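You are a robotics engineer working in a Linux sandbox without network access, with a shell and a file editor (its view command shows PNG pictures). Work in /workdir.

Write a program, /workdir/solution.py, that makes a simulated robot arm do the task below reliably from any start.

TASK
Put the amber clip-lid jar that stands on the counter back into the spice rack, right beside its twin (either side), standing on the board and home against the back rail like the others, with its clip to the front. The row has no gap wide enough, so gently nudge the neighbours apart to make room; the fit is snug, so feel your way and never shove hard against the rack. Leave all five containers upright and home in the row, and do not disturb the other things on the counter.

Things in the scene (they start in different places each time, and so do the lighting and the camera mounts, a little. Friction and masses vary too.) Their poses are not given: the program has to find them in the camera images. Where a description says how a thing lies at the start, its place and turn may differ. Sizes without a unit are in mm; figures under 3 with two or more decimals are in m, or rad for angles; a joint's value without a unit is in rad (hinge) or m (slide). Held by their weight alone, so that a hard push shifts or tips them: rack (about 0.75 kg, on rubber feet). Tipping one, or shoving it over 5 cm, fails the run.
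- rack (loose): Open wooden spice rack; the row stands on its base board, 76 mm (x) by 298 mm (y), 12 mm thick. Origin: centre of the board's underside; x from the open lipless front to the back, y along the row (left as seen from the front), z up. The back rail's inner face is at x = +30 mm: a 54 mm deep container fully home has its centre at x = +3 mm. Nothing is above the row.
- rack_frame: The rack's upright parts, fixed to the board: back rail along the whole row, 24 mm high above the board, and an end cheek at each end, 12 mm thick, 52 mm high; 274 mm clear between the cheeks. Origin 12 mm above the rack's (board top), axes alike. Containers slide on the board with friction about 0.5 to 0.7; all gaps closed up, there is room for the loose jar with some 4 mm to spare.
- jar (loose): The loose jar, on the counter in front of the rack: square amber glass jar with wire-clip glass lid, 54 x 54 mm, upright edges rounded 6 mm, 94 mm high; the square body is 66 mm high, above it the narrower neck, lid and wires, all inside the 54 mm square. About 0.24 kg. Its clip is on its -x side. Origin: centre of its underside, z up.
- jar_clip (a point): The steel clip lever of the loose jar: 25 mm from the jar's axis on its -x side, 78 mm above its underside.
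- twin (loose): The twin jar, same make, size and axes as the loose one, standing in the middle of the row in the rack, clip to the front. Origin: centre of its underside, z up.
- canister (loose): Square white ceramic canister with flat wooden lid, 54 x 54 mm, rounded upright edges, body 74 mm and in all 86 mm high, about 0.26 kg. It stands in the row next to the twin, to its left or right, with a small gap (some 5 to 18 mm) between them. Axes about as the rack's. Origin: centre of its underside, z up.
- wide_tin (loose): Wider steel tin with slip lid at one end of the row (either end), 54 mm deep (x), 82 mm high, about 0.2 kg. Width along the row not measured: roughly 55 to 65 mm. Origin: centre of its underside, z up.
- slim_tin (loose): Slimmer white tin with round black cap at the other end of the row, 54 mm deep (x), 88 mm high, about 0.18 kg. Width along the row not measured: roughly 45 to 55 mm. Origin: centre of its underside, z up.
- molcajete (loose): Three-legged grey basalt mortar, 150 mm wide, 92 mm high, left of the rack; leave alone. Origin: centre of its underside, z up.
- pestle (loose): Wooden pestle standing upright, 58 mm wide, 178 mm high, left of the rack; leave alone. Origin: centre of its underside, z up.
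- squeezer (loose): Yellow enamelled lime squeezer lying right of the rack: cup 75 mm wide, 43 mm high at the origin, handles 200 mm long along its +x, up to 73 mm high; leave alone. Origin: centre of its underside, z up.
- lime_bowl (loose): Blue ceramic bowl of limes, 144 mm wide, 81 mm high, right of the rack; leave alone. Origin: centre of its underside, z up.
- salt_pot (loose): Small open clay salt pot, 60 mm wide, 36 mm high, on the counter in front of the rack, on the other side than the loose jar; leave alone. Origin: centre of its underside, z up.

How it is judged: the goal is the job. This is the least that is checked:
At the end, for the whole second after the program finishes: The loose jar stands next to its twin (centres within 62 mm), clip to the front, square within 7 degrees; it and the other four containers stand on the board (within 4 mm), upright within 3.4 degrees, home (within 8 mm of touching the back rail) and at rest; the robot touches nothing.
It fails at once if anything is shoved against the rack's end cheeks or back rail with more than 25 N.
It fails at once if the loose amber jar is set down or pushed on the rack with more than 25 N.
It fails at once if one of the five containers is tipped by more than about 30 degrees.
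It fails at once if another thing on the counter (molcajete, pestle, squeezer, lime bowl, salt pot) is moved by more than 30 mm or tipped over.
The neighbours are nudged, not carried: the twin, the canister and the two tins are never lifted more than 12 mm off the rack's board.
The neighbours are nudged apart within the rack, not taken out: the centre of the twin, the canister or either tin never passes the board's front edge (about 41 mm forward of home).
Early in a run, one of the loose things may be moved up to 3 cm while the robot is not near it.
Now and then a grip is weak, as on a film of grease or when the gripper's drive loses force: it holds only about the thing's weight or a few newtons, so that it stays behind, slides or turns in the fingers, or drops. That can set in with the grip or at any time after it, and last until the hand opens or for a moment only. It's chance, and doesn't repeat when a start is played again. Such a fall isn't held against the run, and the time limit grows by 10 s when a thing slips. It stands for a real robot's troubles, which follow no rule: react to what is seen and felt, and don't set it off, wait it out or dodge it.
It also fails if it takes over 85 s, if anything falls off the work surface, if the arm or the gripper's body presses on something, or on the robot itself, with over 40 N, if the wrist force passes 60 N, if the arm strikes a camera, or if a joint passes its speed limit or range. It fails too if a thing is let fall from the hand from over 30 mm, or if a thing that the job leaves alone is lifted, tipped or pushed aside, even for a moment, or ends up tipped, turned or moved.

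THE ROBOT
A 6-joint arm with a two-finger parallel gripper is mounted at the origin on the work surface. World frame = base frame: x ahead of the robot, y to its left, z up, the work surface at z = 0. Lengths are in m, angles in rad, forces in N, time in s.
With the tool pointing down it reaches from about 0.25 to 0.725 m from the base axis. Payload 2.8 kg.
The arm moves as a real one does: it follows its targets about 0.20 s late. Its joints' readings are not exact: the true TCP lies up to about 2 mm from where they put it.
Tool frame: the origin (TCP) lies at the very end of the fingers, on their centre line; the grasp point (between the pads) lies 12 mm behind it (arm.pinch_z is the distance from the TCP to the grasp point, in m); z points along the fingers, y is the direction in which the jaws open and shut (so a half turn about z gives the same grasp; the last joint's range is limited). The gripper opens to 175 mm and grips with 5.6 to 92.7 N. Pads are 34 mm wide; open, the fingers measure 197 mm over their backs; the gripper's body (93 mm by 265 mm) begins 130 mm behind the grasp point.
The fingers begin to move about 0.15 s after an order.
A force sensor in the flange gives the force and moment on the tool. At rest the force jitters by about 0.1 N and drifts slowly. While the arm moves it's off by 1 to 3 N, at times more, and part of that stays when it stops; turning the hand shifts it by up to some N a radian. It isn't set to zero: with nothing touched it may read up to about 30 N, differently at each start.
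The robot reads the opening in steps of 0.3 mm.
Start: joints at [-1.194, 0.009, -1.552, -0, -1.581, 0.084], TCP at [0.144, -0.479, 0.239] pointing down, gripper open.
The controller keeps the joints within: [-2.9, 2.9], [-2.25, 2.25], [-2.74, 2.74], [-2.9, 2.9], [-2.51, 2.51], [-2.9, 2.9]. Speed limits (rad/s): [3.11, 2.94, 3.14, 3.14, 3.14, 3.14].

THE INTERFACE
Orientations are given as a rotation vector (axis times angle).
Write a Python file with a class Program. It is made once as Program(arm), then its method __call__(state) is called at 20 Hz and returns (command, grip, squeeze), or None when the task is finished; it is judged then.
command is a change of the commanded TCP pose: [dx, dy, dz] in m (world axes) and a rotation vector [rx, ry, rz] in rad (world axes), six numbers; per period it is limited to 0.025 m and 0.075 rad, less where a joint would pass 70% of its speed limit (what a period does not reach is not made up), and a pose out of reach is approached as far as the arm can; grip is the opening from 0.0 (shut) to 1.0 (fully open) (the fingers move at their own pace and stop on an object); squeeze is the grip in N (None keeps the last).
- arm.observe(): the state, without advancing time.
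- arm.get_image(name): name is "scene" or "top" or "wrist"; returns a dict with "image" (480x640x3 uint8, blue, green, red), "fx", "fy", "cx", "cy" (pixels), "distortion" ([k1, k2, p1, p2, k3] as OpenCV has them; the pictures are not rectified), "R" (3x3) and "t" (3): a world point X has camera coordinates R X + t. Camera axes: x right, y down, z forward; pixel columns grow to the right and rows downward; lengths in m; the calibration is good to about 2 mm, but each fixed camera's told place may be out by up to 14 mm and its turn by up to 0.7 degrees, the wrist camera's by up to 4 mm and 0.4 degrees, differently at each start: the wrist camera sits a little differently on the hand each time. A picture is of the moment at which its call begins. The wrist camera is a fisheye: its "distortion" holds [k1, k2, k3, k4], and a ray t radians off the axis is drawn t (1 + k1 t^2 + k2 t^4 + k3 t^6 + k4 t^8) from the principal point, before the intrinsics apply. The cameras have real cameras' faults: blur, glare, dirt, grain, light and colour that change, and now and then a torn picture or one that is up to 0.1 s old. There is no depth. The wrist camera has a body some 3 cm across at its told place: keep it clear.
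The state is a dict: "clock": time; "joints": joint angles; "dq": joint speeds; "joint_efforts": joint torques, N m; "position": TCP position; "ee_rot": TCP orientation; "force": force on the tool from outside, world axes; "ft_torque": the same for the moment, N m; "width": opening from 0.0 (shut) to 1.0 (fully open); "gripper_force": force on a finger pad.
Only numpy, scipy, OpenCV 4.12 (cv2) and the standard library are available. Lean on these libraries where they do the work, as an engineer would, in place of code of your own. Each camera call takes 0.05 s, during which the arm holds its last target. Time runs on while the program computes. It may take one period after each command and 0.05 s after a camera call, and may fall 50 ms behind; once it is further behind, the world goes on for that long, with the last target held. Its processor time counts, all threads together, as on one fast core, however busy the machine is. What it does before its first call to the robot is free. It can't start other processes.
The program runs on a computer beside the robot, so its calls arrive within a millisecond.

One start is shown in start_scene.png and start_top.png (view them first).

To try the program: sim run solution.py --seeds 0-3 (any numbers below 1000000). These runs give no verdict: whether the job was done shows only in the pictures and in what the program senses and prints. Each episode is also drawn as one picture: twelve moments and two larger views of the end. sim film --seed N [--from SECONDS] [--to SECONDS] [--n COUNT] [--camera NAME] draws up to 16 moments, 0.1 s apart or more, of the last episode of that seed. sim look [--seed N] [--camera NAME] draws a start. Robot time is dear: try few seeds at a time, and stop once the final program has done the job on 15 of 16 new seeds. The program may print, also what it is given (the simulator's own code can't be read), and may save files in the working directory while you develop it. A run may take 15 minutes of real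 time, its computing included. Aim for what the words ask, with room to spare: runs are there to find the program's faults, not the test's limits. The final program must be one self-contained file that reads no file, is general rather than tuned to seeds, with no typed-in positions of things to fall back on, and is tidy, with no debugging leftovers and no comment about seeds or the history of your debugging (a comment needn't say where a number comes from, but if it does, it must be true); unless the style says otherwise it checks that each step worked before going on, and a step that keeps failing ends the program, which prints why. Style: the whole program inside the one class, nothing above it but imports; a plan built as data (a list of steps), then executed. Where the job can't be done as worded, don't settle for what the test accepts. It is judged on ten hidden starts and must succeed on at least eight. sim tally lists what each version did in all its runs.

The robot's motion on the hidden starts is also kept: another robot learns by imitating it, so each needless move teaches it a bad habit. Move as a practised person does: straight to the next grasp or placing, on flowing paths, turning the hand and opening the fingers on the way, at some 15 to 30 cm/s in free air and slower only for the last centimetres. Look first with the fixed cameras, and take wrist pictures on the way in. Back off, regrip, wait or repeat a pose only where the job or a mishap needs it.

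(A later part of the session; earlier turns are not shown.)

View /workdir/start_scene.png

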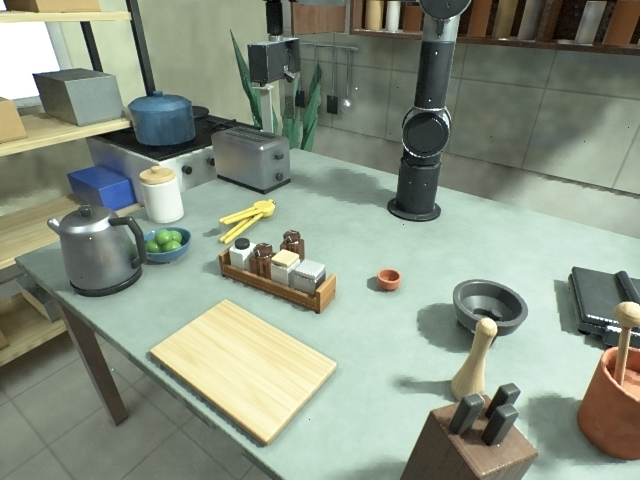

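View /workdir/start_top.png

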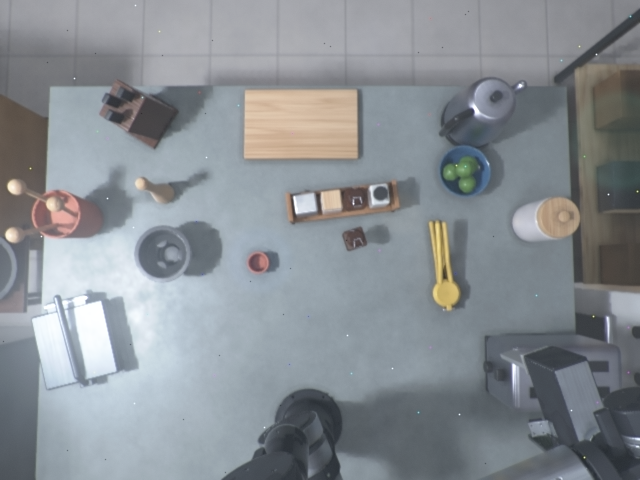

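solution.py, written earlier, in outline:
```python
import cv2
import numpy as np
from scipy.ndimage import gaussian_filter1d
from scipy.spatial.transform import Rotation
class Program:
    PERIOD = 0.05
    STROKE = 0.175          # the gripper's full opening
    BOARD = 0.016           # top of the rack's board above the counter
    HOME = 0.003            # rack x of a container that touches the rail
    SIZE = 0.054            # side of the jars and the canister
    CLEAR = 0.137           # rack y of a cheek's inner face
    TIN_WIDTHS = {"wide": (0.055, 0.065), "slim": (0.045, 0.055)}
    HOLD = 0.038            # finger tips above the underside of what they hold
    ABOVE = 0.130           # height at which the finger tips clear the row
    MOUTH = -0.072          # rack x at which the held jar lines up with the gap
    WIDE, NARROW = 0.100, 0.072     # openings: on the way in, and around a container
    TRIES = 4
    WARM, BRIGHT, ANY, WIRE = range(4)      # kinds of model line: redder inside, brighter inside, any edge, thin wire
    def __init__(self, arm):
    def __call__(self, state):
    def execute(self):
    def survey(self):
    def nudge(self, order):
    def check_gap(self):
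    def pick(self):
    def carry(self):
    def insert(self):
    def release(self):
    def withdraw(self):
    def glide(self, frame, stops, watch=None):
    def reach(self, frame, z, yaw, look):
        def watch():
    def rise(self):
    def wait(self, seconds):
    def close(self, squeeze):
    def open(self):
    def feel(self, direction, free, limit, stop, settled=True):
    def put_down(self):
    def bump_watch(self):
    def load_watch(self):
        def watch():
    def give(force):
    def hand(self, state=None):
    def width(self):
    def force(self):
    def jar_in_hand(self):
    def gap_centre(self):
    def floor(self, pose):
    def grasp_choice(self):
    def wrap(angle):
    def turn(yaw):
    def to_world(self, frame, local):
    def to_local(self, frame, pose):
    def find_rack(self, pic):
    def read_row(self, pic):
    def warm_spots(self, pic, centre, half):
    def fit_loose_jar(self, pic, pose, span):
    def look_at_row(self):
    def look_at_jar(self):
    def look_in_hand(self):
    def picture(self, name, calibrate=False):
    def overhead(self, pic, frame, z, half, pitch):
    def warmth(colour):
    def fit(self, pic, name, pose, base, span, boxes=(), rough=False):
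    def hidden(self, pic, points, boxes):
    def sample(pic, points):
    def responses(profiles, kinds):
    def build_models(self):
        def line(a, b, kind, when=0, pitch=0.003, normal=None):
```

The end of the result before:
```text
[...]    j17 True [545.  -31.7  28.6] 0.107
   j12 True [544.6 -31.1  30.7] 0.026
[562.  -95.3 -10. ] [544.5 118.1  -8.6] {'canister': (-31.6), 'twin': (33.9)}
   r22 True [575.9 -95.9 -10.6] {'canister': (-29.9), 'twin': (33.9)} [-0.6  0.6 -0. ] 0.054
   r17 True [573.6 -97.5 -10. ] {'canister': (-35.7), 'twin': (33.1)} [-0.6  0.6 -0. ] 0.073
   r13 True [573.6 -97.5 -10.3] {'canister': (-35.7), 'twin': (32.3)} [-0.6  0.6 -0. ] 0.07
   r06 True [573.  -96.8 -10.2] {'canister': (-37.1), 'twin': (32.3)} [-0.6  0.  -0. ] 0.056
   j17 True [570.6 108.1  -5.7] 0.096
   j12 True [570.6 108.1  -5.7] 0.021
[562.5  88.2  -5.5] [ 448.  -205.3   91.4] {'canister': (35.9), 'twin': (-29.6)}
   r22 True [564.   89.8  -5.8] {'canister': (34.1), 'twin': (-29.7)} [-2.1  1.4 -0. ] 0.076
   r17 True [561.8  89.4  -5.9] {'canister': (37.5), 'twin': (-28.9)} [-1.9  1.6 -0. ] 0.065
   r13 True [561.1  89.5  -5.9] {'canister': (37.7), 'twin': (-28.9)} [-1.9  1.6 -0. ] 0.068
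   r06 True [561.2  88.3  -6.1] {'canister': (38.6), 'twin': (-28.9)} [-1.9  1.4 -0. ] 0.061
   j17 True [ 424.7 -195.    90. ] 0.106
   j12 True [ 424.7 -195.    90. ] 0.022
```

```bash
cd /workdir; python3 mkdev.py; sim run dev.py --seeds 0-1
```

```text
seed 0: ran (13.1 s, 0.1 s of it while the program computed)
  peaks (forces smoothed over 0.04 s; joint_speed as a share of its limit): {'wrist_N': 21.48, 'joint_speed': 0.24}
  printed:
      0.05 survey -> None | rack [600.1 -82.5 -11.8] row {'c': 31.6, 't': -33.9} jar [-150.7  -89.2   70.3] held None
         feel [-0.2 -1.  -0. ] free 24.0 limit 40.0 True 39.5 at [  2.8 -69.2] z-hang 12.1
      7.00 nudge first neighbour -> the row is not to be seen | rack [593.6 -84.3 -11.3] row {'c': 37.7, 't': -68.4} jar [-145.4  -85.    69.9] held None
    7.0 s, nudge first neighbour: the row is not to be seen
         feel [-0.2 -1.  -0. ] free -15.4 limit 0.6 False 0.8 at [  2.6 -68.9] z-hang 15.9
      8.10 nudge first neighbour -> the row is not to be seen | rack [593.6 -84.3 -11.3] row {'c': 37.7, 't': -69.2} jar [-145.4  -85.    69.9] held None
    8.1 s, nudge first neighbour: the row is not to be seen
         feel [-0.2 -1.  -0. ] free -16.2 limit -0.2 False 0.1 at [  3.2 -69.6] z-hang 16.5
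      9.45 nudge first neighbour -> the row is not to be seen | rack [593.6 -84.3 -11.3] row {'c': 37.7, 't': -69.3} jar [-145.4  -85.    69.9] held None
    9.4 s, nudge first neighbour: the row is not to be seen
         feel [-0.2 -1.  -0. ] free -16.3 limit -0.3 False 0.8 at [  3.1 -70.1] z-hang 16.5
      10.55 nudge first neighbour -> the row is not to be seen | rack [593.6 -84.3 -11.3] row {'c': 37.7, 't': -70.1} jar [-145.4  -85.    69.9] held None
    10.6 s, nudge first neighbour: the row is not to be seen
    Stopping: 'nudge first neighbour' keeps failing.
    data/run_217964336.pkl mount [[2.9, 2.3], [2.9, 1.7], [2.9, 1.8]] -1 {1: ('canister', 'wide'), -1: ('twin', 'slim')}
seed 1: ran (22.03 s, 0.08 s of it while the program computed)
  peaks (forces smoothed over 0.04 s; joint_speed as a share of its limit): {'wrist_N': 22.26, 'joint_speed': 0.22}
  printed:
      0.05 survey -> None | rack [621.5 179.    9.7] row {'c': -34.4, 't': 31.1} jar [-139.3 -159.2   21.7] held None
         feel [ 0.2 -1.  -0. ] free 15.5 limit 31.5 True 26.4 at [  3.2 -63.4] z-hang 17.0
      7.28 nudge first neighbour -> None | rack [634.6 162.7   9.7] row {'c': -62.5, 't': 34.1} jar [-149.3 -141.    21.8] held None
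         feel [-0.2  1.   0. ] free 9.2 limit 25.2 True 16.9 at [ 2.5 49.4] z-hang 16.9
      10.53 nudge second neighbour -> None | rack [633.  167.8   9.7] row {'c': -63.5, 't': 47.9} jar [-148.6 -146.4   21.8] held None
      10.53 check gap -> None | rack [633.  167.8   9.7] row {'c': -63.5, 't': 47.9} jar [-148.6 -146.4   21.8] held None
      11.53 pick jar -> the wrist camera does not find it | rack [633.  167.8   9.7] row {'c': -63.5, 't': 47.9} jar [-148.6 -146.4   21.8] held None
    11.5 s, pick jar: the wrist camera does not find it
      14.38 pick jar -> None | rack [633.  167.8   9.7] row {'c': -63.5, 't': 47.9} jar [-121.2 -179.3   17.5] held [ 0.  -0.3]
      16.03 carry jar -> None | rack [633.  167.8   9.7] row {'c': -63.5, 't': 47.9} jar [-121.2 -179.3   17.5] held [ 0.  -0.3]
         feel [1.  0.2 0. ] free 0.0 limit 8.0 True 3.1 at [ 3.7 -8. ] z-hang 18.9
         feel [ 0.  0. -1.] free 0.0 limit 7.0 True 6.7 at [ 4.3 -8.2] z-hang 12.3
      19.18 insert jar -> None | rack [633.  167.8   9.7] row {'c': -63.5, 't': 47.9} jar [-121.2 -179.3   17.5] held [ 0.  -0.3]
      19.43 release jar -> None | rack [634.6 166.7   9.7] row {'c': -64.1, 't': 47.9} jar [ 2.6 -6.9 -0. ] held [ 0.  -0.3]
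    The jar is home beside its twin.
    data/run_217980395.pkl mount [[2.3, -2.3], [1.8, -2.3], [1.8, -2.3], [2.3, -2.9], [2.1, -2.7]] -1 {1: ('twin', 'wide'), -1: ('canister', 'slim')}
seed 0 drawn, picture: /workdir/pics/film_16_0.png
seed 1 drawn, picture: /workdir/pics/film_16_1.png
2 run
```

```bash
cd /workdir; cat > tl.py <<'E'
import pickle,sys,numpy as np
from solution import Program
p=Program(None)
np.set_printoptions(precision=1,suppress=True,linewidth=200,formatter={'float':lambda x:'%6.1f'%x})
P,log,F=pickle.load(open(sys.argv[1],'rb'));a,b=map(float,sys.argv[2:4]);k=int(sys.argv[4]) if len(sys.argv)>4 else 1
L=[s for s in log if a<=s['clock']<=b];rack=L[-1]['rack'];T=p.turn(rack[2])
for s in L[::k]:
    f=lambda q:(q-np.r_[rack[:2],0])@T*1e3
    print('%.2f'%s['clock'],s['tag'][:12],f(s['position']),f(s['cmd'][:3]),'F',(s['force']-L[0]['force'])@T,'w %.1f %.0f g %.1f'%(s['width']*175,s['op']*1e3,s['gripper_force']))
E
python3 tl.py data/run_217980395.pkl 3.9 10.6; python3 tl.py data/run_217980395.pkl 13.6 19.6 
```

View /workdir/pics/film_16_1.png

```text
3.93 nudge first  [  -5.4  -38.9  160.3] [   3.5  -41.0  126.7] F [   0.0    0.0    0.0] w 99.9 100 g 0.0
3.98 nudge first  [  -2.5  -38.7  155.2] [   3.5  -41.2  119.9] F [   0.3    0.3    1.9] w 99.9 100 g 0.0
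4.03 nudge first  [   0.4  -38.4  149.9] [   3.6  -41.3  113.0] F [   0.9    0.4    2.2] w 99.9 72 g 0.0
4.13 nudge first  [   3.1  -38.3  136.8] [   3.6  -41.5   98.5] F [   0.8    0.0    0.8] w 99.9 72 g 0.0
4.18 nudge first  [   3.0  -38.8  130.6] [   3.6  -41.5   91.1] F [  -0.2   -0.6    1.1] w 99.9 72 g 0.0
4.23 nudge first  [   3.4  -39.3  124.5] [   3.6  -41.6   83.7] F [   0.3   -0.9    2.2] w 99.9 72 g 0.0
4.28 nudge first  [   4.1  -39.8  117.2] [   3.6  -41.6   76.7] F [   0.6   -0.1    1.9] w 94.5 72 g 0.0
4.38 nudge first  [   3.7  -40.7  100.4] [   3.5  -41.6   64.9] F [   0.5    0.1    0.8] w 76.3 72 g 0.0
4.43 nudge first  [   3.1  -41.1   93.3] [   3.5  -41.6   60.6] F [  -0.1   -0.7    0.9] w 73.5 72 g 0.0
4.48 nudge first  [   3.3  -41.3   87.1] [   3.5  -41.6   57.5] F [   0.1   -0.2    2.2] w 72.5 72 g 0.0
4.53 nudge first  [   3.8  -41.3   80.5] [   3.5  -41.6   55.5] F [   0.9   -0.2    1.8] w 72.2 72 g 0.0
4.58 nudge first  [   3.8  -41.5   73.8] [   3.5  -41.6   54.5] F [   0.5   -0.8    1.6] w 72.2 72 g 0.0
4.63 nudge first  [   3.3  -41.6   67.8] [   3.5  -41.6   54.1] F [   1.4   -0.4    0.3] w 71.9 72 g 0.0
4.68 nudge first  [   3.0  -41.6   63.0] [   3.5  -41.6   54.0] F [   0.4   -0.6   -0.1] w 71.9 72 g 0.0
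4.73 nudge first  [   2.9  -41.7   59.7] [   3.5  -41.6   54.0] F [   0.4   -0.4    0.7] w 71.9 72 g 0.0
4.78 nudge first  [   3.0  -41.7   57.6] [   3.5  -41.6   54.0] F [   0.3   -0.4    0.5] w 71.9 0 g 0.0
4.83 nudge first  [   3.3  -41.7   56.4] [   3.5  -41.6   54.0] F [   0.3   -0.3    1.2] w 71.9 0 g 0.0
4.88 nudge first  [   3.5  -41.7   55.8] [   3.5  -41.6   54.0] F [   0.2   -0.6    1.1] w 71.9 0 g 0.0
4.93 nudge first  [   3.7  -41.7   55.5] [   3.5  -41.6   54.0] F [   0.0   -0.4    1.4] w 71.9 0 g 0.0
4.98 nudge first  [   3.8  -41.6   55.3] [   3.5  -41.6   54.0] F [  -0.2   -1.0    1.6] w 66.5 0 g 0.0
5.03 nudge first  [   3.7  -41.6   55.1] [   3.5  -41.6   54.0] F [  -1.0   -0.8    1.4] w 56.3 0 g 0.0
5.08 nudge first  [   3.5  -41.7   55.1] [   3.3  -41.6   54.0] F [  -3.6    0.0    7.2] w 54.1 0 g 8.0
5.13 nudge first  [   3.5  -41.7   55.0] [   3.3  -42.4   54.0] F [  -3.3   -0.1    7.6] w 54.1 0 g 8.0
5.23 nudge first  [   3.5  -41.7   55.0] [   3.3  -43.9   54.0] F [  -3.6    0.0    8.4] w 54.1 0 g 20.0
5.28 nudge first  [   3.5  -41.7   55.0] [   3.3  -46.1   54.0] F [  -3.2    0.2    9.5] w 54.1 0 g 20.0
5.33 nudge first  [   3.5  -41.7   55.0] [   3.3  -48.9   54.1] F [  -3.5    4.1    9.9] w 54.1 0 g 20.0
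5.38 nudge first  [   3.5  -42.1   55.0] [   3.3  -50.9   54.3] F [  -3.5    3.6   10.7] w 54.1 0 g 20.0
5.43 nudge first  [   3.5  -43.0   55.0] [   3.3  -52.5   54.5] F [  -3.3    3.7   11.2] w 54.1 0 g 20.0
5.48 nudge first  [   3.5  -44.5   55.0] [   3.3  -53.7   54.8] F [  -3.8    4.5   11.9] w 54.1 0 g 20.0
5.53 nudge first  [   3.5  -46.3   55.0] [   3.3  -54.5   55.2] F [  -3.7    4.2   12.8] w 54.1 0 g 20.0
5.58 nudge first  [   3.6  -48.2   55.0] [   3.3  -55.2   55.5] F [  -4.5    4.3   12.7] w 54.1 0 g 20.0
5.63 nudge first  [   3.6  -49.9   55.0] [   3.3  -55.7   55.9] F [  -4.4    4.5   12.8] w 54.1 0 g 20.0
5.68 nudge first  [   3.6  -51.3   55.0] [   3.3  -56.3   56.3] F [  -4.8    4.4   12.6] w 54.1 0 g 20.0
5.73 nudge first  [   3.6  -52.5   55.0] [   3.3  -56.8   56.6] F [  -4.8    4.6   12.9] w 54.1 0 g 20.0
5.78 nudge first  [   3.6  -53.4   55.0] [   3.3  -57.4   57.0] F [  -4.5    4.2   12.6] w 54.1 0 g 20.0
5.83 nudge first  [   3.6  -54.2   55.0] [   3.3  -57.9   57.4] F [  -4.7    4.9   12.8] w 54.1 0 g 20.0
5.88 nudge first  [   3.6  -54.9   55.0] [   3.3  -58.5   57.7] F [  -4.8    4.9   12.5] w 54.1 0 g 20.0
5.93 nudge first  [   3.6  -55.5   55.0] [   3.3  -59.0   58.0] F [  -3.9    4.7   12.0] w 54.1 0 g 20.0
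5.98 nudge first  [   3.6  -56.1   55.0] [   3.3  -59.6   58.3] F [  -3.8    4.2   11.7] w 54.1 0 g 20.0
6.03 nudge first  [   3.6  -56.7   55.0] [   3.3  -60.1   58.5] F [  -2.6    3.7   11.6] w 54.1 0 g 20.0
6.08 nudge first  [   3.6  -57.3   55.0] [   3.3  -60.7   58.7] F [  -1.2    3.5   10.7] w 54.1 0 g 20.0
6.13 nudge first  [   3.6  -57.9   55.0] [   3.5  -61.3   58.7] F [  -0.4    3.0    7.0] w 54.1 0 g 20.0
6.18 nudge first  [   3.6  -58.6   55.1] [   3.6  -61.8   58.7] F [  -0.2    2.3    6.3] w 54.1 0 g 20.0
6.23 nudge first  [   3.6  -59.2   55.1] [   3.8  -62.4   58.7] F [   0.3    2.6    6.0] w 54.1 0 g 20.0
6.28 nudge first  [   3.5  -59.8   55.1] [   4.0  -63.0   58.6] F [   0.2    2.4    5.5] w 54.1 0 g 20.0
6.33 nudge first  [   3.4  -60.4   55.1] [   4.2  -63.6   58.1] F [   0.5    1.6    1.0] w 54.1 0 g 20.0
6.38 nudge first  [   2.9  -61.2   55.2] [   4.4  -64.2   57.5] F [  -0.2    0.6   -1.6] w 54.1 0 g 20.0
6.43 nudge first  [   2.6  -61.9   55.5] [   4.6  -64.8   56.9] F [   0.3    1.0   -1.2] w 54.1 0 g 20.0
6.48 nudge first  [   2.9  -62.6   56.0] [   4.8  -65.3   56.3] F [   0.3    0.3   -1.6] w 54.1 0 g 20.0
6.53 nudge first  [   3.4  -63.2   56.5] [   5.0  -65.9   55.7] F [   0.3    0.5   -1.4] w 54.1 0 g 20.0
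6.58 nudge first  [   3.7  -63.8   56.9] [   5.0  -66.5   55.1] F [  -1.7    0.9   -1.3] w 54.1 0 g 20.0
6.63 nudge first  [   3.8  -64.4   57.1] [   5.0  -67.0   54.5] F [  -2.0    1.1   -1.3] w 54.1 0 g 20.0
6.68 nudge first  [   3.8  -64.9   57.2] [   5.0  -67.6   53.9] F [  -3.7    1.2   -1.4] w 54.1 0 g 20.0
6.73 nudge first  [   3.8  -65.4   57.2] [   5.0  -68.1   53.3] F [  -4.0    1.2   -0.3] w 54.1 0 g 20.0
6.78 nudge first  [   3.8  -66.0   56.9] [   5.0  -68.7   52.7] F [  -2.1    1.0   -0.6] w 54.1 0 g 20.0
6.83 nudge first  [   3.8  -66.6   56.4] [   5.1  -69.2   52.1] F [  -1.1    0.9   -0.9] w 54.1 0 g 20.0
6.88 nudge first  [   3.8  -67.2   55.8] [   5.1  -69.8   51.5] F [  -2.2    1.2   -0.4] w 54.1 0 g 20.0
6.93 nudge first  [   3.8  -67.7   55.2] [   5.1  -70.3   50.9] F [  -4.0    1.3   -0.1] w 54.1 0 g 20.0
6.98 nudge first  [   3.9  -68.0   55.0] [   5.1  -68.0   50.9] F [  -6.9    7.6   16.7] w 54.1 0 g 20.0
7.03 nudge first  [   3.9  -68.1   55.0] [   5.1  -68.0   50.9] F [  -7.9    8.9   17.3] w 54.1 72 g 20.0
7.08 nudge first  [   3.9  -68.1   55.0] [   5.1  -68.0   50.9] F [  -9.1    8.8   18.9] w 54.1 72 g 20.0
7.13 nudge first  [   3.9  -68.1   55.0] [   5.1  -68.0   50.9] F [  -9.8    8.8   19.1] w 54.1 72 g 20.0
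7.18 nudge first  [   3.9  -68.1   55.0] [   5.1  -68.0   50.9] F [ -10.4    8.5   19.0] w 54.1 72 g 20.0
7.23 nudge first  [   5.9  -68.2   54.6] [   5.1  -68.0   50.9] F [   1.4    0.2    2.2] w 59.5 72 g 0.0
7.28 nudge second [   6.9  -68.1   53.9] [   5.1  -67.8   50.9] F [   0.7   -0.4    1.4] w 67.4 72 g 0.0
7.38 nudge second [   6.7  -68.1   53.0] [   5.0  -64.9   51.0] F [   0.0   -0.5    1.5] w 71.6 72 g 0.0
7.43 nudge second [   6.4  -68.1   52.7] [   5.0  -61.0   51.1] F [   0.3   -0.3    1.6] w 71.9 72 g 0.0
7.48 nudge second [   6.1  -68.2   52.4] [   4.9  -55.5   51.3] F [  -0.0   -0.2    1.4] w 71.9 72 g 0.0
7.53 nudge second [   5.8  -68.2   52.1] [   4.8  -48.5   51.5] F [  -0.1   -1.0    0.9] w 71.9 72 g 0.0
7.58 nudge second [   5.5  -67.4   51.8] [   4.7  -40.8   51.8] F [  -0.1   -1.9    1.3] w 71.9 72 g 0.0
7.63 nudge second [   5.3  -64.7   51.6] [   4.5  -32.9   52.0] F [   0.1   -2.0    1.1] w 71.9 72 g 0.0
7.68 nudge second [   5.2  -60.2   51.5] [   4.4  -24.9   52.3] F [  -0.0   -2.9    1.4] w 71.9 72 g 0.0
7.73 nudge second [   5.1  -54.3   51.5] [   4.3  -16.9   52.5] F [  -0.1   -1.8    1.9] w 71.9 72 g 0.0
7.78 nudge second [   5.0  -47.2   51.5] [   4.2   -8.9   52.8] F [  -0.3   -2.2    1.5] w 71.9 72 g 0.0
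7.83 nudge second [   4.9  -39.5   51.5] [   4.1   -0.9   53.0] F [  -0.5   -0.2    1.7] w 71.9 72 g 0.0
7.88 nudge second [   4.6  -31.5   51.5] [   4.0    6.9   53.3] F [   0.4   -0.6    0.8] w 71.9 72 g 0.0
7.93 nudge second [   4.2  -23.4   51.5] [   3.9   14.2   53.5] F [  -0.0   -1.2    1.5] w 71.9 72 g 0.0
7.98 nudge second [   4.3  -15.3   51.8] [   3.8   20.2   53.7] F [   0.0   -0.6    1.6] w 71.9 72 g 0.0
8.03 nudge second [   4.4   -7.3   52.3] [   3.7   24.6   53.9] F [  -0.3    0.3    1.1] w 71.9 72 g 0.0
8.08 nudge second [   4.3    0.4   52.9] [   3.7   27.2   53.9] F [  -0.1   -0.2    1.4] w 71.9 72 g 0.0
8.13 nudge second [   4.3    7.6   53.3] [   3.7   28.3   54.0] F [   0.7    0.2    1.1] w 71.9 72 g 0.0
8.18 nudge second [   4.2   13.9   53.6] [   3.7   28.7   54.0] F [   0.4    0.2    0.8] w 71.9 72 g 0.0
8.23 nudge second [   4.0   19.0   53.7] [   3.7   28.7   54.0] F [   0.1    1.0    0.5] w 71.9 72 g 0.0
8.28 nudge second [   3.9   22.7   53.8] [   3.7   28.7   54.0] F [  -0.2    0.6    1.3] w 71.9 72 g 0.0
8.33 nudge second [   3.8   25.1   53.9] [   3.7   28.7   54.0] F [   0.2   -0.0    1.1] w 71.9 0 g 0.0
8.38 nudge second [   3.7   26.5   54.0] [   3.7   28.7   54.0] F [   0.1   -0.1    1.5] w 71.9 0 g 0.0
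8.43 nudge second [   3.7   27.2   54.0] [   3.7   28.7   54.0] F [   0.3   -0.0    0.9] w 71.9 0 g 0.0
8.48 nudge second [   3.7   27.5   54.1] [   3.7   28.7   54.0] F [   0.3   -0.4    0.8] w 71.9 0 g 0.0
8.53 nudge second [   3.7   27.7   54.2] [   3.7   28.7   54.0] F [   0.0   -0.6    1.1] w 66.5 0 g 0.0
8.58 nudge second [   3.4   27.7   54.2] [   3.7   28.7   54.0] F [  -0.4   -0.4    0.6] w 56.3 0 g 0.2
8.63 nudge second [   3.0   27.7   54.2] [   3.7   28.7   54.0] F [  -0.4    0.7    0.6] w 54.1 0 g 8.0
8.68 nudge second [   3.0   27.8   54.2] [   3.7   29.5   54.0] F [  -0.1   -0.8    1.0] w 54.1 0 g 8.0
8.78 nudge second [   3.0   27.9   54.2] [   3.7   31.0   54.0] F [  -0.3   -1.0    0.9] w 54.1 0 g 20.0
8.83 nudge second [   3.0   28.0   54.2] [   3.7   32.7   54.0] F [  -0.4   -1.1    1.1] w 54.1 0 g 20.0
8.88 nudge second [   3.0   28.4   54.2] [   3.7   34.0   54.0] F [  -0.7   -1.5    1.0] w 54.1 0 g 20.0
8.93 nudge second [   3.0   29.0   54.2] [   3.7   35.0   54.0] F [  -1.6   -1.7    0.9] w 54.1 0 g 20.0
8.98 nudge second [   3.0   30.0   54.2] [   3.6   35.8   54.0] F [  -2.6   -1.9    2.0] w 54.1 0 g 20.0
9.03 nudge second [   3.0   31.2   54.2] [   3.3   36.3   54.1] F [  -3.8   -2.9    3.0] w 54.1 0 g 20.0
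9.08 nudge second [   3.0   32.4   54.2] [   3.0   37.0   54.2] F [  -5.0   -3.1    4.1] w 54.1 0 g 20.0
9.13 nudge second [   3.0   33.5   54.2] [   2.6   37.6   54.4] F [  -5.6   -3.4    4.4] w 54.1 0 g 20.0
9.18 nudge second [   3.0   34.5   54.2] [   2.4   38.2   54.5] F [  -3.7   -2.9    3.4] w 54.1 0 g 20.0
9.23 nudge second [   2.9   35.3   54.2] [   2.4   38.7   54.5] F [  -1.3   -2.0    2.0] w 54.1 0 g 20.0
9.28 nudge second [   2.8   36.1   54.2] [   2.4   39.3   54.5] F [   0.6   -1.2    0.7] w 54.1 0 g 20.0
9.33 nudge second [   2.7   36.8   54.2] [   2.4   39.8   54.5] F [   0.4   -1.4    0.9] w 54.1 0 g 20.0
9.38 nudge second [   2.6   37.5   54.2] [   2.4   40.4   54.5] F [  -0.1   -1.6    0.7] w 54.1 0 g 20.0
9.43 nudge second [   2.5   38.1   54.2] [   2.4   40.9   54.5] F [   0.5   -1.6    0.6] w 54.1 0 g 20.0
9.48 nudge second [   2.5   38.7   54.2] [   2.4   41.5   54.5] F [   0.5   -1.5    0.7] w 54.1 0 g 20.0
9.53 nudge second [   2.4   39.2   54.2] [   2.4   42.0   54.5] F [   0.2   -1.6    0.7] w 54.1 0 g 20.0
9.58 nudge second [   2.3   39.7   54.2] [   2.4   42.6   54.5] F [   0.3   -1.4    1.0] w 54.1 0 g 20.0
9.63 nudge second [   2.2   40.2   54.2] [   2.4   43.1   54.5] F [   0.6   -1.5    0.6] w 54.1 0 g 20.0
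9.68 nudge second [   2.1   40.8   54.2] [   2.4   43.7   54.5] F [   0.5   -1.7    0.7] w 54.1 0 g 20.0
9.73 nudge second [   2.1   41.3   54.2] [   2.4   44.2   54.5] F [   0.5   -1.6    1.0] w 54.1 0 g 20.0
9.78 nudge second [   2.0   41.8   54.2] [   2.4   44.8   54.5] F [   0.2   -1.8    0.4] w 54.1 0 g 20.0
9.83 nudge second [   2.0   42.4   54.3] [   2.4   45.3   54.4] F [   0.2   -1.3   -1.6] w 54.1 0 g 20.0
9.88 nudge second [   2.0   42.8   54.4] [   2.4   45.9   54.2] F [  -1.3   -5.4   -2.1] w 54.1 0 g 20.0
9.93 nudge second [   2.1   42.8   54.5] [   2.4   46.4   54.1] F [  -0.4   -6.5   -2.3] w 54.1 0 g 20.0
9.98 nudge second [   2.3   43.0   54.7] [   2.4   47.0   53.9] F [  -0.4   -6.4   -2.5] w 54.1 0 g 20.0
10.03 nudge second [   2.4   43.5   54.9] [   2.4   47.5   53.7] F [  -0.1   -6.6   -2.5] w 54.1 0 g 20.0
10.08 nudge second [   2.5   44.0   55.0] [   2.4   48.1   53.5] F [   0.4   -6.6   -2.3] w 54.1 0 g 20.0
10.13 nudge second [   2.5   44.5   55.1] [   2.4   48.6   53.3] F [  -0.0   -6.4   -2.1] w 54.1 0 g 20.0
10.18 nudge second [   2.5   45.1   55.1] [   2.4   49.2   53.2] F [   0.3   -6.4   -1.5] w 54.1 0 g 20.0
10.23 nudge second [   2.5   45.6   55.0] [   2.4   45.6   53.2] F [  -0.0   -7.3   -0.4] w 54.1 0 g 20.0
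10.28 nudge second [   2.5   46.1   54.9] [   2.4   45.6   53.2] F [   0.4   -7.5   -0.7] w 54.1 72 g 20.0
10.33 nudge second [   2.5   46.4   54.9] [   2.4   45.6   53.2] F [   0.4   -6.2   -0.8] w 54.1 72 g 20.0
10.38 nudge second [   2.5   46.4   54.8] [   2.4   45.6   53.2] F [   0.3   -6.2   -0.9] w 54.1 72 g 20.0
10.43 nudge second [   2.5   46.4   54.8] [   2.4   45.6   53.2] F [   0.4   -6.2   -0.6] w 54.1 72 g 20.0
10.48 nudge second [   2.6   46.5   54.9] [   2.4   45.6   53.2] F [   0.7   -1.8    1.4] w 59.5 72 g 0.0
10.53 pick jar [   2.8   46.6   54.9] [   2.4   45.6   53.5] F [   0.7   -1.3    1.1] w 67.4 72 g 0.0
13.63 pick jar [-121.5 -177.2   87.2] [-122.1 -177.8   49.9] F [   0.0    0.0    0.0] w 76.3 72 g 0.0
13.73 pick jar [-121.8 -177.3   71.1] [-122.4 -177.9   42.0] F [  -0.2    0.7   -1.7] w 72.5 72 g 0.0
13.78 pick jar [-122.4 -177.3   64.6] [-122.4 -177.9   39.8] F [  -1.0    0.3   -1.2] w 72.2 72 g 0.0
13.83 pick jar [-122.3 -177.4   59.2] [-122.5 -178.0   38.7] F [  -0.0    0.2   -1.1] w 72.2 72 g 0.0
13.88 pick jar [-122.0 -177.6   53.9] [-122.5 -178.0   38.1] F [   0.1   -0.2   -0.7] w 71.9 72 g 0.0
13.93 pick jar [-122.1 -177.7   49.1] [-122.5 -178.0   38.0] F [  -0.4    0.8   -1.1] w 71.9 72 g 0.0
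13.98 pick jar [-122.5 -177.7   45.2] [-122.5 -178.0   38.0] F [  -0.5    0.8   -0.8] w 71.9 72 g 0.0
14.03 pick jar [-122.7 -177.8   42.5] [-122.5 -178.0   38.0] F [  -0.5    0.6   -1.4] w 71.9 0 g 0.0
14.08 pick jar [-122.7 -177.9   40.9] [-122.5 -178.0   38.0] F [  -0.2    0.7   -0.8] w 71.9 0 g 0.0
14.13 pick jar [-122.6 -177.9   40.0] [-122.5 -178.0   38.0] F [  -0.6    0.7   -0.9] w 71.9 0 g 0.0
14.18 pick jar [-122.4 -178.0   39.5] [-122.5 -178.0   38.0] F [   0.1    0.3   -0.2] w 71.9 0 g 0.0
14.23 pick jar [-122.2 -178.0   39.3] [-122.5 -178.0   38.0] F [  -0.3    0.6   -0.4] w 66.5 0 g 0.0
14.28 pick jar [-122.2 -178.0   39.2] [-122.5 -178.0   38.0] F [  -0.5    0.8   -0.3] w 56.3 0 g 0.0
14.33 pick jar [-122.1 -178.0   39.1] [-122.5 -178.0   38.0] F [  -1.1    0.6    3.4] w 54.1 0 g 8.0
14.38 carry jar [-122.1 -178.0   39.1] [-122.5 -178.0   38.1] F [  -1.2    0.7    2.6] w 54.1 0 g 8.0
14.48 carry jar [-122.1 -178.0   39.1] [-122.5 -178.0   40.0] F [  -1.1    0.9    4.1] w 53.8 0 g 35.0
14.53 carry jar [-122.1 -178.0   39.1] [-122.5 -178.0   42.4] F [  -1.6    0.8    5.5] w 53.8 0 g 35.0
14.58 carry jar [-122.1 -178.0   39.1] [-122.5 -178.0   45.9] F [  -1.8    0.9    5.4] w 53.8 0 g 35.0
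14.63 carry jar [-122.1 -178.0   39.1] [-122.5 -177.7   50.0] F [  -1.3    0.4    5.4] w 53.8 0 g 35.0
14.68 carry jar [-122.1 -178.0   39.1] [-122.3 -176.5   54.2] F [  -0.8    0.7    4.9] w 53.8 0 g 35.0
14.73 carry jar [-122.7 -177.9   39.2] [-121.8 -173.8   57.7] F [   0.0    0.8   -4.2] w 53.8 0 g 35.0
14.83 carry jar [-125.0 -177.6   43.2] [-119.9 -162.8   61.4] F [  -1.0    0.8   -4.0] w 53.8 0 g 35.0
14.88 carry jar [-124.4 -177.7   46.7] [-118.6 -154.9   62.0] F [  -0.3    0.3   -3.0] w 53.8 0 g 35.0
14.93 carry jar [-123.6 -177.1   50.4] [-117.1 -146.2   62.1] F [  -1.2   -2.0   -3.5] w 53.8 0 g 35.0
14.98 carry jar [-122.5 -174.0   54.0] [-115.6 -137.4   62.1] F [  -0.9   -2.0   -2.4] w 53.8 0 g 35.0
15.03 carry jar [-121.1 -168.8   57.0] [-114.1 -128.5   62.1] F [  -0.8   -1.8   -2.3] w 53.8 0 g 35.0
15.08 carry jar [-119.5 -162.1   59.0] [-112.6 -119.6   62.1] F [  -0.6   -1.2   -2.1] w 53.8 0 g 35.0
15.18 carry jar [-116.8 -146.7   60.8] [-109.5 -101.9   62.1] F [  -0.7    1.1   -3.7] w 53.8 0 g 35.0
15.23 carry jar [-115.7 -139.9   61.1] [-108.0  -93.0   62.1] F [  -1.2    0.5   -3.6] w 53.8 0 g 35.0
15.28 carry jar [-114.6 -133.0   61.4] [-106.5  -84.1   62.1] F [  -1.4   -1.1   -3.9] w 53.8 0 g 35.0
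15.33 carry jar [-112.9 -124.3   62.1] [-105.0  -75.3   62.1] F [  -1.2   -1.4   -4.0] w 53.8 0 g 35.0
15.38 carry jar [-110.7 -114.6   63.1] [-103.4  -66.4   62.1] F [  -0.3   -1.3   -2.7] w 53.8 0 g 35.0
15.43 carry jar [-108.6 -104.7   63.8] [-101.8  -57.6   62.1] F [  -1.5   -0.3   -1.8] w 53.8 0 g 35.0
15.53 carry jar [-105.2  -86.1   64.2] [ -96.8  -40.7   62.1] F [  -1.0    2.1   -3.1] w 53.8 0 g 35.0
15.58 carry jar [-104.1  -78.6   64.1] [ -93.1  -32.9   62.1] F [  -1.8   -0.2   -3.8] w 53.8 0 g 35.0
15.63 carry jar [-102.9  -71.4   64.1] [ -88.5  -25.6   62.1] F [  -2.5   -2.0   -3.8] w 53.8 0 g 35.0
15.68 carry jar [-100.8  -62.8   64.3] [ -83.8  -19.2   62.1] F [  -2.3   -0.2   -4.4] w 53.8 0 g 35.0
15.73 carry jar [ -97.8  -53.5   64.5] [ -79.5  -13.9   62.1] F [  -1.7    0.9   -4.1] w 53.8 0 g 35.0
15.78 carry jar [ -94.2  -44.4   64.6] [ -76.4  -10.1   62.1] F [  -1.7    0.5   -4.2] w 53.8 0 g 35.0
15.88 carry jar [ -86.3  -28.9   64.6] [ -73.6   -6.8   62.1] F [  -1.0    1.4   -2.9] w 53.8 0 g 35.0
15.98 carry jar [ -80.6  -19.1   64.0] [ -73.3   -6.5   62.1] F [  -1.2    0.5   -3.1] w 53.8 0 g 35.0
16.03 insert jar [ -78.7  -15.9   63.8] [ -69.8   -6.5   62.1] F [  -2.3   -0.1   -3.3] w 53.8 0 g 35.0
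16.08 insert jar [ -77.0  -13.3   63.6] [ -66.3   -6.5   62.1] F [  -1.8   -0.5   -3.6] w 53.8 0 g 35.0
16.13 insert jar [ -75.5  -11.2   63.4] [ -62.8   -6.5   62.1] F [  -2.6    0.2   -3.7] w 53.8 0 g 35.0
16.18 insert jar [ -73.6   -9.7   63.3] [ -59.3   -6.5   62.1] F [  -2.7    0.8   -3.1] w 53.8 0 g 35.0
16.23 insert jar [ -71.2   -8.6   63.3] [ -56.4   -6.5   62.1] F [  -2.4    0.5   -3.2] w 53.8 0 g 35.0
16.28 insert jar [ -68.2   -8.0   63.3] [ -54.4   -6.5   62.1] F [  -2.0    0.3   -3.5] w 53.8 0 g 35.0
16.33 insert jar [ -65.1   -7.5   63.1] [ -52.6   -6.5   62.1] F [  -1.7   -0.1   -2.8] w 53.8 0 g 35.0
16.38 insert jar [ -62.0   -7.0   62.9] [ -50.9   -6.5   62.1] F [  -1.4   -0.1   -3.1] w 53.8 0 g 35.0
16.43 insert jar [ -59.2   -6.6   62.6] [ -49.1   -6.5   62.1] F [  -1.4    0.1   -3.0] w 53.8 0 g 35.0
16.48 insert jar [ -56.9   -6.2   62.3] [ -47.4   -6.5   62.1] F [  -2.1   -0.3   -3.4] w 53.8 0 g 35.0
16.53 insert jar [ -54.9   -5.9   62.1] [ -45.6   -6.5   62.1] F [  -1.9    0.4   -3.5] w 53.8 0 g 35.0
16.58 insert jar [ -53.0   -5.6   62.1] [ -43.9   -6.5   62.1] F [  -1.9   -0.1   -3.5] w 53.8 0 g 35.0
16.63 insert jar [ -51.1   -5.3   62.2] [ -42.1   -6.5   62.1] F [  -1.7    0.1   -3.4] w 53.8 0 g 35.0
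16.68 insert jar [ -49.2   -5.1   62.3] [ -40.1   -6.5   62.1] F [  -1.8   -0.0   -2.8] w 53.8 0 g 35.0
16.73 insert jar [ -47.4   -5.1   62.4] [ -37.6   -6.5   61.9] F [  -1.7    0.3   -3.1] w 53.8 0 g 35.0
16.78 insert jar [ -45.6   -5.2   62.5] [ -34.6   -6.5   61.6] F [  -2.1    0.0   -3.4] w 53.8 0 g 35.0
16.83 insert jar [ -43.7   -5.5   62.5] [ -31.1   -6.5   61.2] F [  -1.9    0.2   -3.8] w 53.8 0 g 35.0
16.88 insert jar [ -41.6   -5.7   62.5] [ -27.6   -6.5   60.7] F [  -2.0   -0.3   -3.2] w 53.8 0 g 35.0
16.93 insert jar [ -39.2   -5.9   62.5] [ -24.1   -6.5   60.3] F [  -1.9   -0.0   -2.8] w 53.8 0 g 35.0
16.98 insert jar [ -36.4   -6.1   62.3] [ -20.6   -6.5   59.8] F [  -2.6   -0.2   -2.4] w 53.8 0 g 35.0
17.03 insert jar [ -33.3   -6.2   62.0] [ -17.1   -6.5   59.3] F [  -1.6   -0.2   -2.8] w 53.8 0 g 35.0
17.08 insert jar [ -30.1   -6.3   61.6] [ -13.6   -6.5   58.9] F [  -2.2   -0.3   -3.5] w 53.8 0 g 35.0
17.13 insert jar [ -26.7   -6.4   61.0] [ -10.5   -6.5   58.4] F [  -2.2    0.4   -3.0] w 53.8 0 g 35.0
17.18 insert jar [ -23.4   -6.4   60.5] [  -7.9   -6.5   58.1] F [  -1.9    0.4   -3.4] w 53.8 0 g 35.0
17.23 insert jar [ -20.0   -6.5   59.9] [  -5.7   -6.5   58.1] F [  -1.7   -0.3   -3.3] w 53.8 0 g 35.0
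17.28 insert jar [ -16.7   -6.5   59.4] [  -3.8   -6.5   58.1] F [  -1.3   -0.4   -3.3] w 53.8 0 g 35.0
17.33 insert jar [ -13.6   -6.5   58.9] [  -2.2   -6.5   58.1] F [  -2.0   -0.3   -4.2] w 53.8 0 g 35.0
17.38 insert jar [ -10.8   -6.5   58.5] [  -0.8   -6.5   58.1] F [  -1.7    0.0   -4.1] w 53.8 0 g 35.0
17.43 insert jar [  -8.4   -6.5   58.3] [  -0.2   -6.5   58.1] F [  -1.8   -0.0   -3.3] w 53.8 0 g 35.0
17.48 insert jar [  -6.2   -6.5   58.2] [   0.3   -6.5   58.1] F [  -1.3    0.1   -3.4] w 53.8 0 g 35.0
17.53 insert jar [  -4.3   -6.5   58.2] [   0.9   -6.5   58.1] F [  -1.2    0.1   -3.3] w 53.8 0 g 35.0
17.58 insert jar [  -2.8   -6.5   58.2] [   1.4   -6.5   58.1] F [  -1.3    0.1   -3.3] w 53.8 0 g 35.0
17.63 insert jar [  -1.7   -6.5   58.2] [   2.0   -6.5   58.1] F [  -1.7    0.1   -3.3] w 53.8 0 g 35.0
17.68 insert jar [  -0.8   -6.5   58.3] [   2.5   -6.5   58.1] F [  -2.2    0.1   -3.4] w 53.8 0 g 35.0
17.73 insert jar [  -0.1   -6.5   58.4] [   3.1   -6.5   58.1] F [  -1.6    0.3   -3.2] w 53.8 0 g 35.0
17.78 insert jar [   0.6   -6.5   58.5] [   3.6   -6.5   58.1] F [  -1.6    0.4   -3.2] w 53.8 0 g 35.0
17.83 insert jar [   1.3   -6.5   58.6] [   4.2   -6.5   58.1] F [  -1.9    0.4   -3.1] w 53.8 0 g 35.0
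17.88 insert jar [   1.9   -6.5   58.6] [   4.7   -6.5   58.1] F [  -1.5    0.0   -2.7] w 53.8 0 g 35.0
17.93 insert jar [   2.1   -6.5   58.5] [   5.3   -6.5   58.1] F [  -3.3    0.7   -3.0] w 53.8 0 g 35.0
17.98 insert jar [   2.2   -6.6   58.4] [   5.8   -6.5   58.1] F [  -5.2    0.2   -2.8] w 53.8 0 g 35.0
18.03 insert jar [   2.3   -6.6   58.2] [   2.3   -6.5   58.1] F [  -6.8    0.3   -2.2] w 53.8 0 g 35.0
18.08 insert jar [   2.3   -6.7   58.0] [   2.3   -6.5   57.6] F [  -8.4    0.2   -1.9] w 53.8 0 g 35.0
18.13 insert jar [   2.4   -6.7   57.8] [   2.3   -6.5   57.0] F [  -8.0    0.2   -1.9] w 53.8 0 g 35.0
18.18 insert jar [   2.3   -6.7   57.8] [   2.3   -6.5   56.5] F [  -7.7   -0.2   -2.8] w 53.8 0 g 35.0
18.23 insert jar [   2.3   -6.7   57.6] [   2.6   -6.6   55.9] F [  -3.4   -0.1   -2.5] w 53.8 0 g 35.0
18.28 insert jar [   2.3   -6.7   57.2] [   3.0   -6.6   55.4] F [  -2.9    0.0   -2.4] w 53.8 0 g 35.0
18.33 insert jar [   2.2   -6.7   56.6] [   3.4   -6.7   54.8] F [  -2.6   -0.2   -3.1] w 53.8 0 g 35.0
18.38 insert jar [   2.2   -6.7   56.1] [   3.8   -6.8   54.3] F [  -3.0    0.2   -2.6] w 53.8 0 g 35.0
18.43 insert jar [   2.2   -6.7   55.7] [   4.1   -6.8   53.7] F [  -3.7   -0.2   -2.8] w 53.8 0 g 35.0
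18.48 insert jar [   2.2   -6.7   55.5] [   4.3   -6.8   53.2] F [  -4.9   -0.1   -2.4] w 53.8 0 g 35.0
18.53 insert jar [   2.3   -6.7   55.5] [   4.4   -6.9   52.6] F [  -6.2   -0.1   -1.9] w 53.8 0 g 35.0
18.58 insert jar [   2.3   -6.7   55.5] [   4.4   -6.9   52.1] F [  -7.7   -0.4   -1.7] w 53.8 0 g 35.0
18.63 insert jar [   2.3   -6.7   55.5] [   4.4   -6.9   51.5] F [  -8.6   -0.1   -1.6] w 53.8 0 g 35.0
18.68 insert jar [   2.3   -6.8   55.5] [   4.4   -6.9   51.0] F [  -9.8    0.6   -1.3] w 53.8 0 g 35.0
18.73 insert jar [   2.3   -6.8   55.3] [   4.3   -6.8   50.4] F [ -10.5   -0.3   -1.3] w 53.8 0 g 35.0
18.78 insert jar [   2.5   -6.8   55.0] [   4.3   -6.8   49.9] F [ -10.0    0.2   -1.2] w 53.8 0 g 35.0
18.83 insert jar [   2.8   -6.8   54.5] [   4.3   -6.8   49.3] F [  -9.5    0.2   -1.3] w 53.8 0 g 35.0
18.88 insert jar [   2.9   -6.8   53.9] [   4.3   -6.8   48.8] F [  -9.2   -0.3   -1.3] w 53.8 0 g 35.0
18.93 insert jar [   2.9   -6.9   53.3] [   4.3   -6.8   48.2] F [  -9.2   -0.4   -1.2] w 53.8 0 g 35.0
18.98 insert jar [   2.9   -6.9   52.8] [   4.3   -6.8   47.7] F [  -9.3   -0.2   -1.5] w 53.8 0 g 35.0
19.03 insert jar [   2.9   -6.9   52.2] [   4.3   -6.8   47.1] F [  -9.5   -0.4   -1.2] w 53.8 0 g 35.0
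19.08 insert jar [   2.9   -6.9   51.7] [   4.3   -6.8   46.6] F [  -9.2   -0.4   -1.4] w 53.8 0 g 35.0
19.13 insert jar [   2.9   -6.9   51.4] [   4.3   -6.8   51.4] F [ -10.6   -0.3    9.3] w 53.8 0 g 35.0
19.18 release jar [   2.9   -6.9   51.4] [   4.3   -6.8   51.4] F [ -12.1   -0.7    9.2] w 53.8 72 g 35.0
19.23 release jar [   2.9   -6.9   51.4] [   4.3   -6.8   51.4] F [ -11.8   -0.7    8.9] w 53.8 72 g 35.0
19.28 release jar [   2.9   -6.9   51.4] [   4.3   -6.8   51.4] F [ -12.1   -0.4    9.1] w 53.8 72 g 35.0
19.33 release jar [   2.9   -6.9   51.4] [   4.3   -6.8   51.4] F [ -12.0   -0.6    9.3] w 53.8 72 g 35.0
19.38 release jar [   4.0   -6.7   51.4] [   4.3   -6.8   51.4] F [  -0.1    0.0   -0.5] w 59.5 72 g 0.0
19.43 release jar [   4.3   -6.7   51.4] [   4.3   -6.8   51.7] F [  -2.1   -0.2   -0.9] w 67.1 72 g 0.0
19.58 release jar [   4.7   -6.6   51.8] [   4.3   -6.8   55.4] F [  -1.7   -0.4   -0.8] w 71.9 72 g 0.0
```

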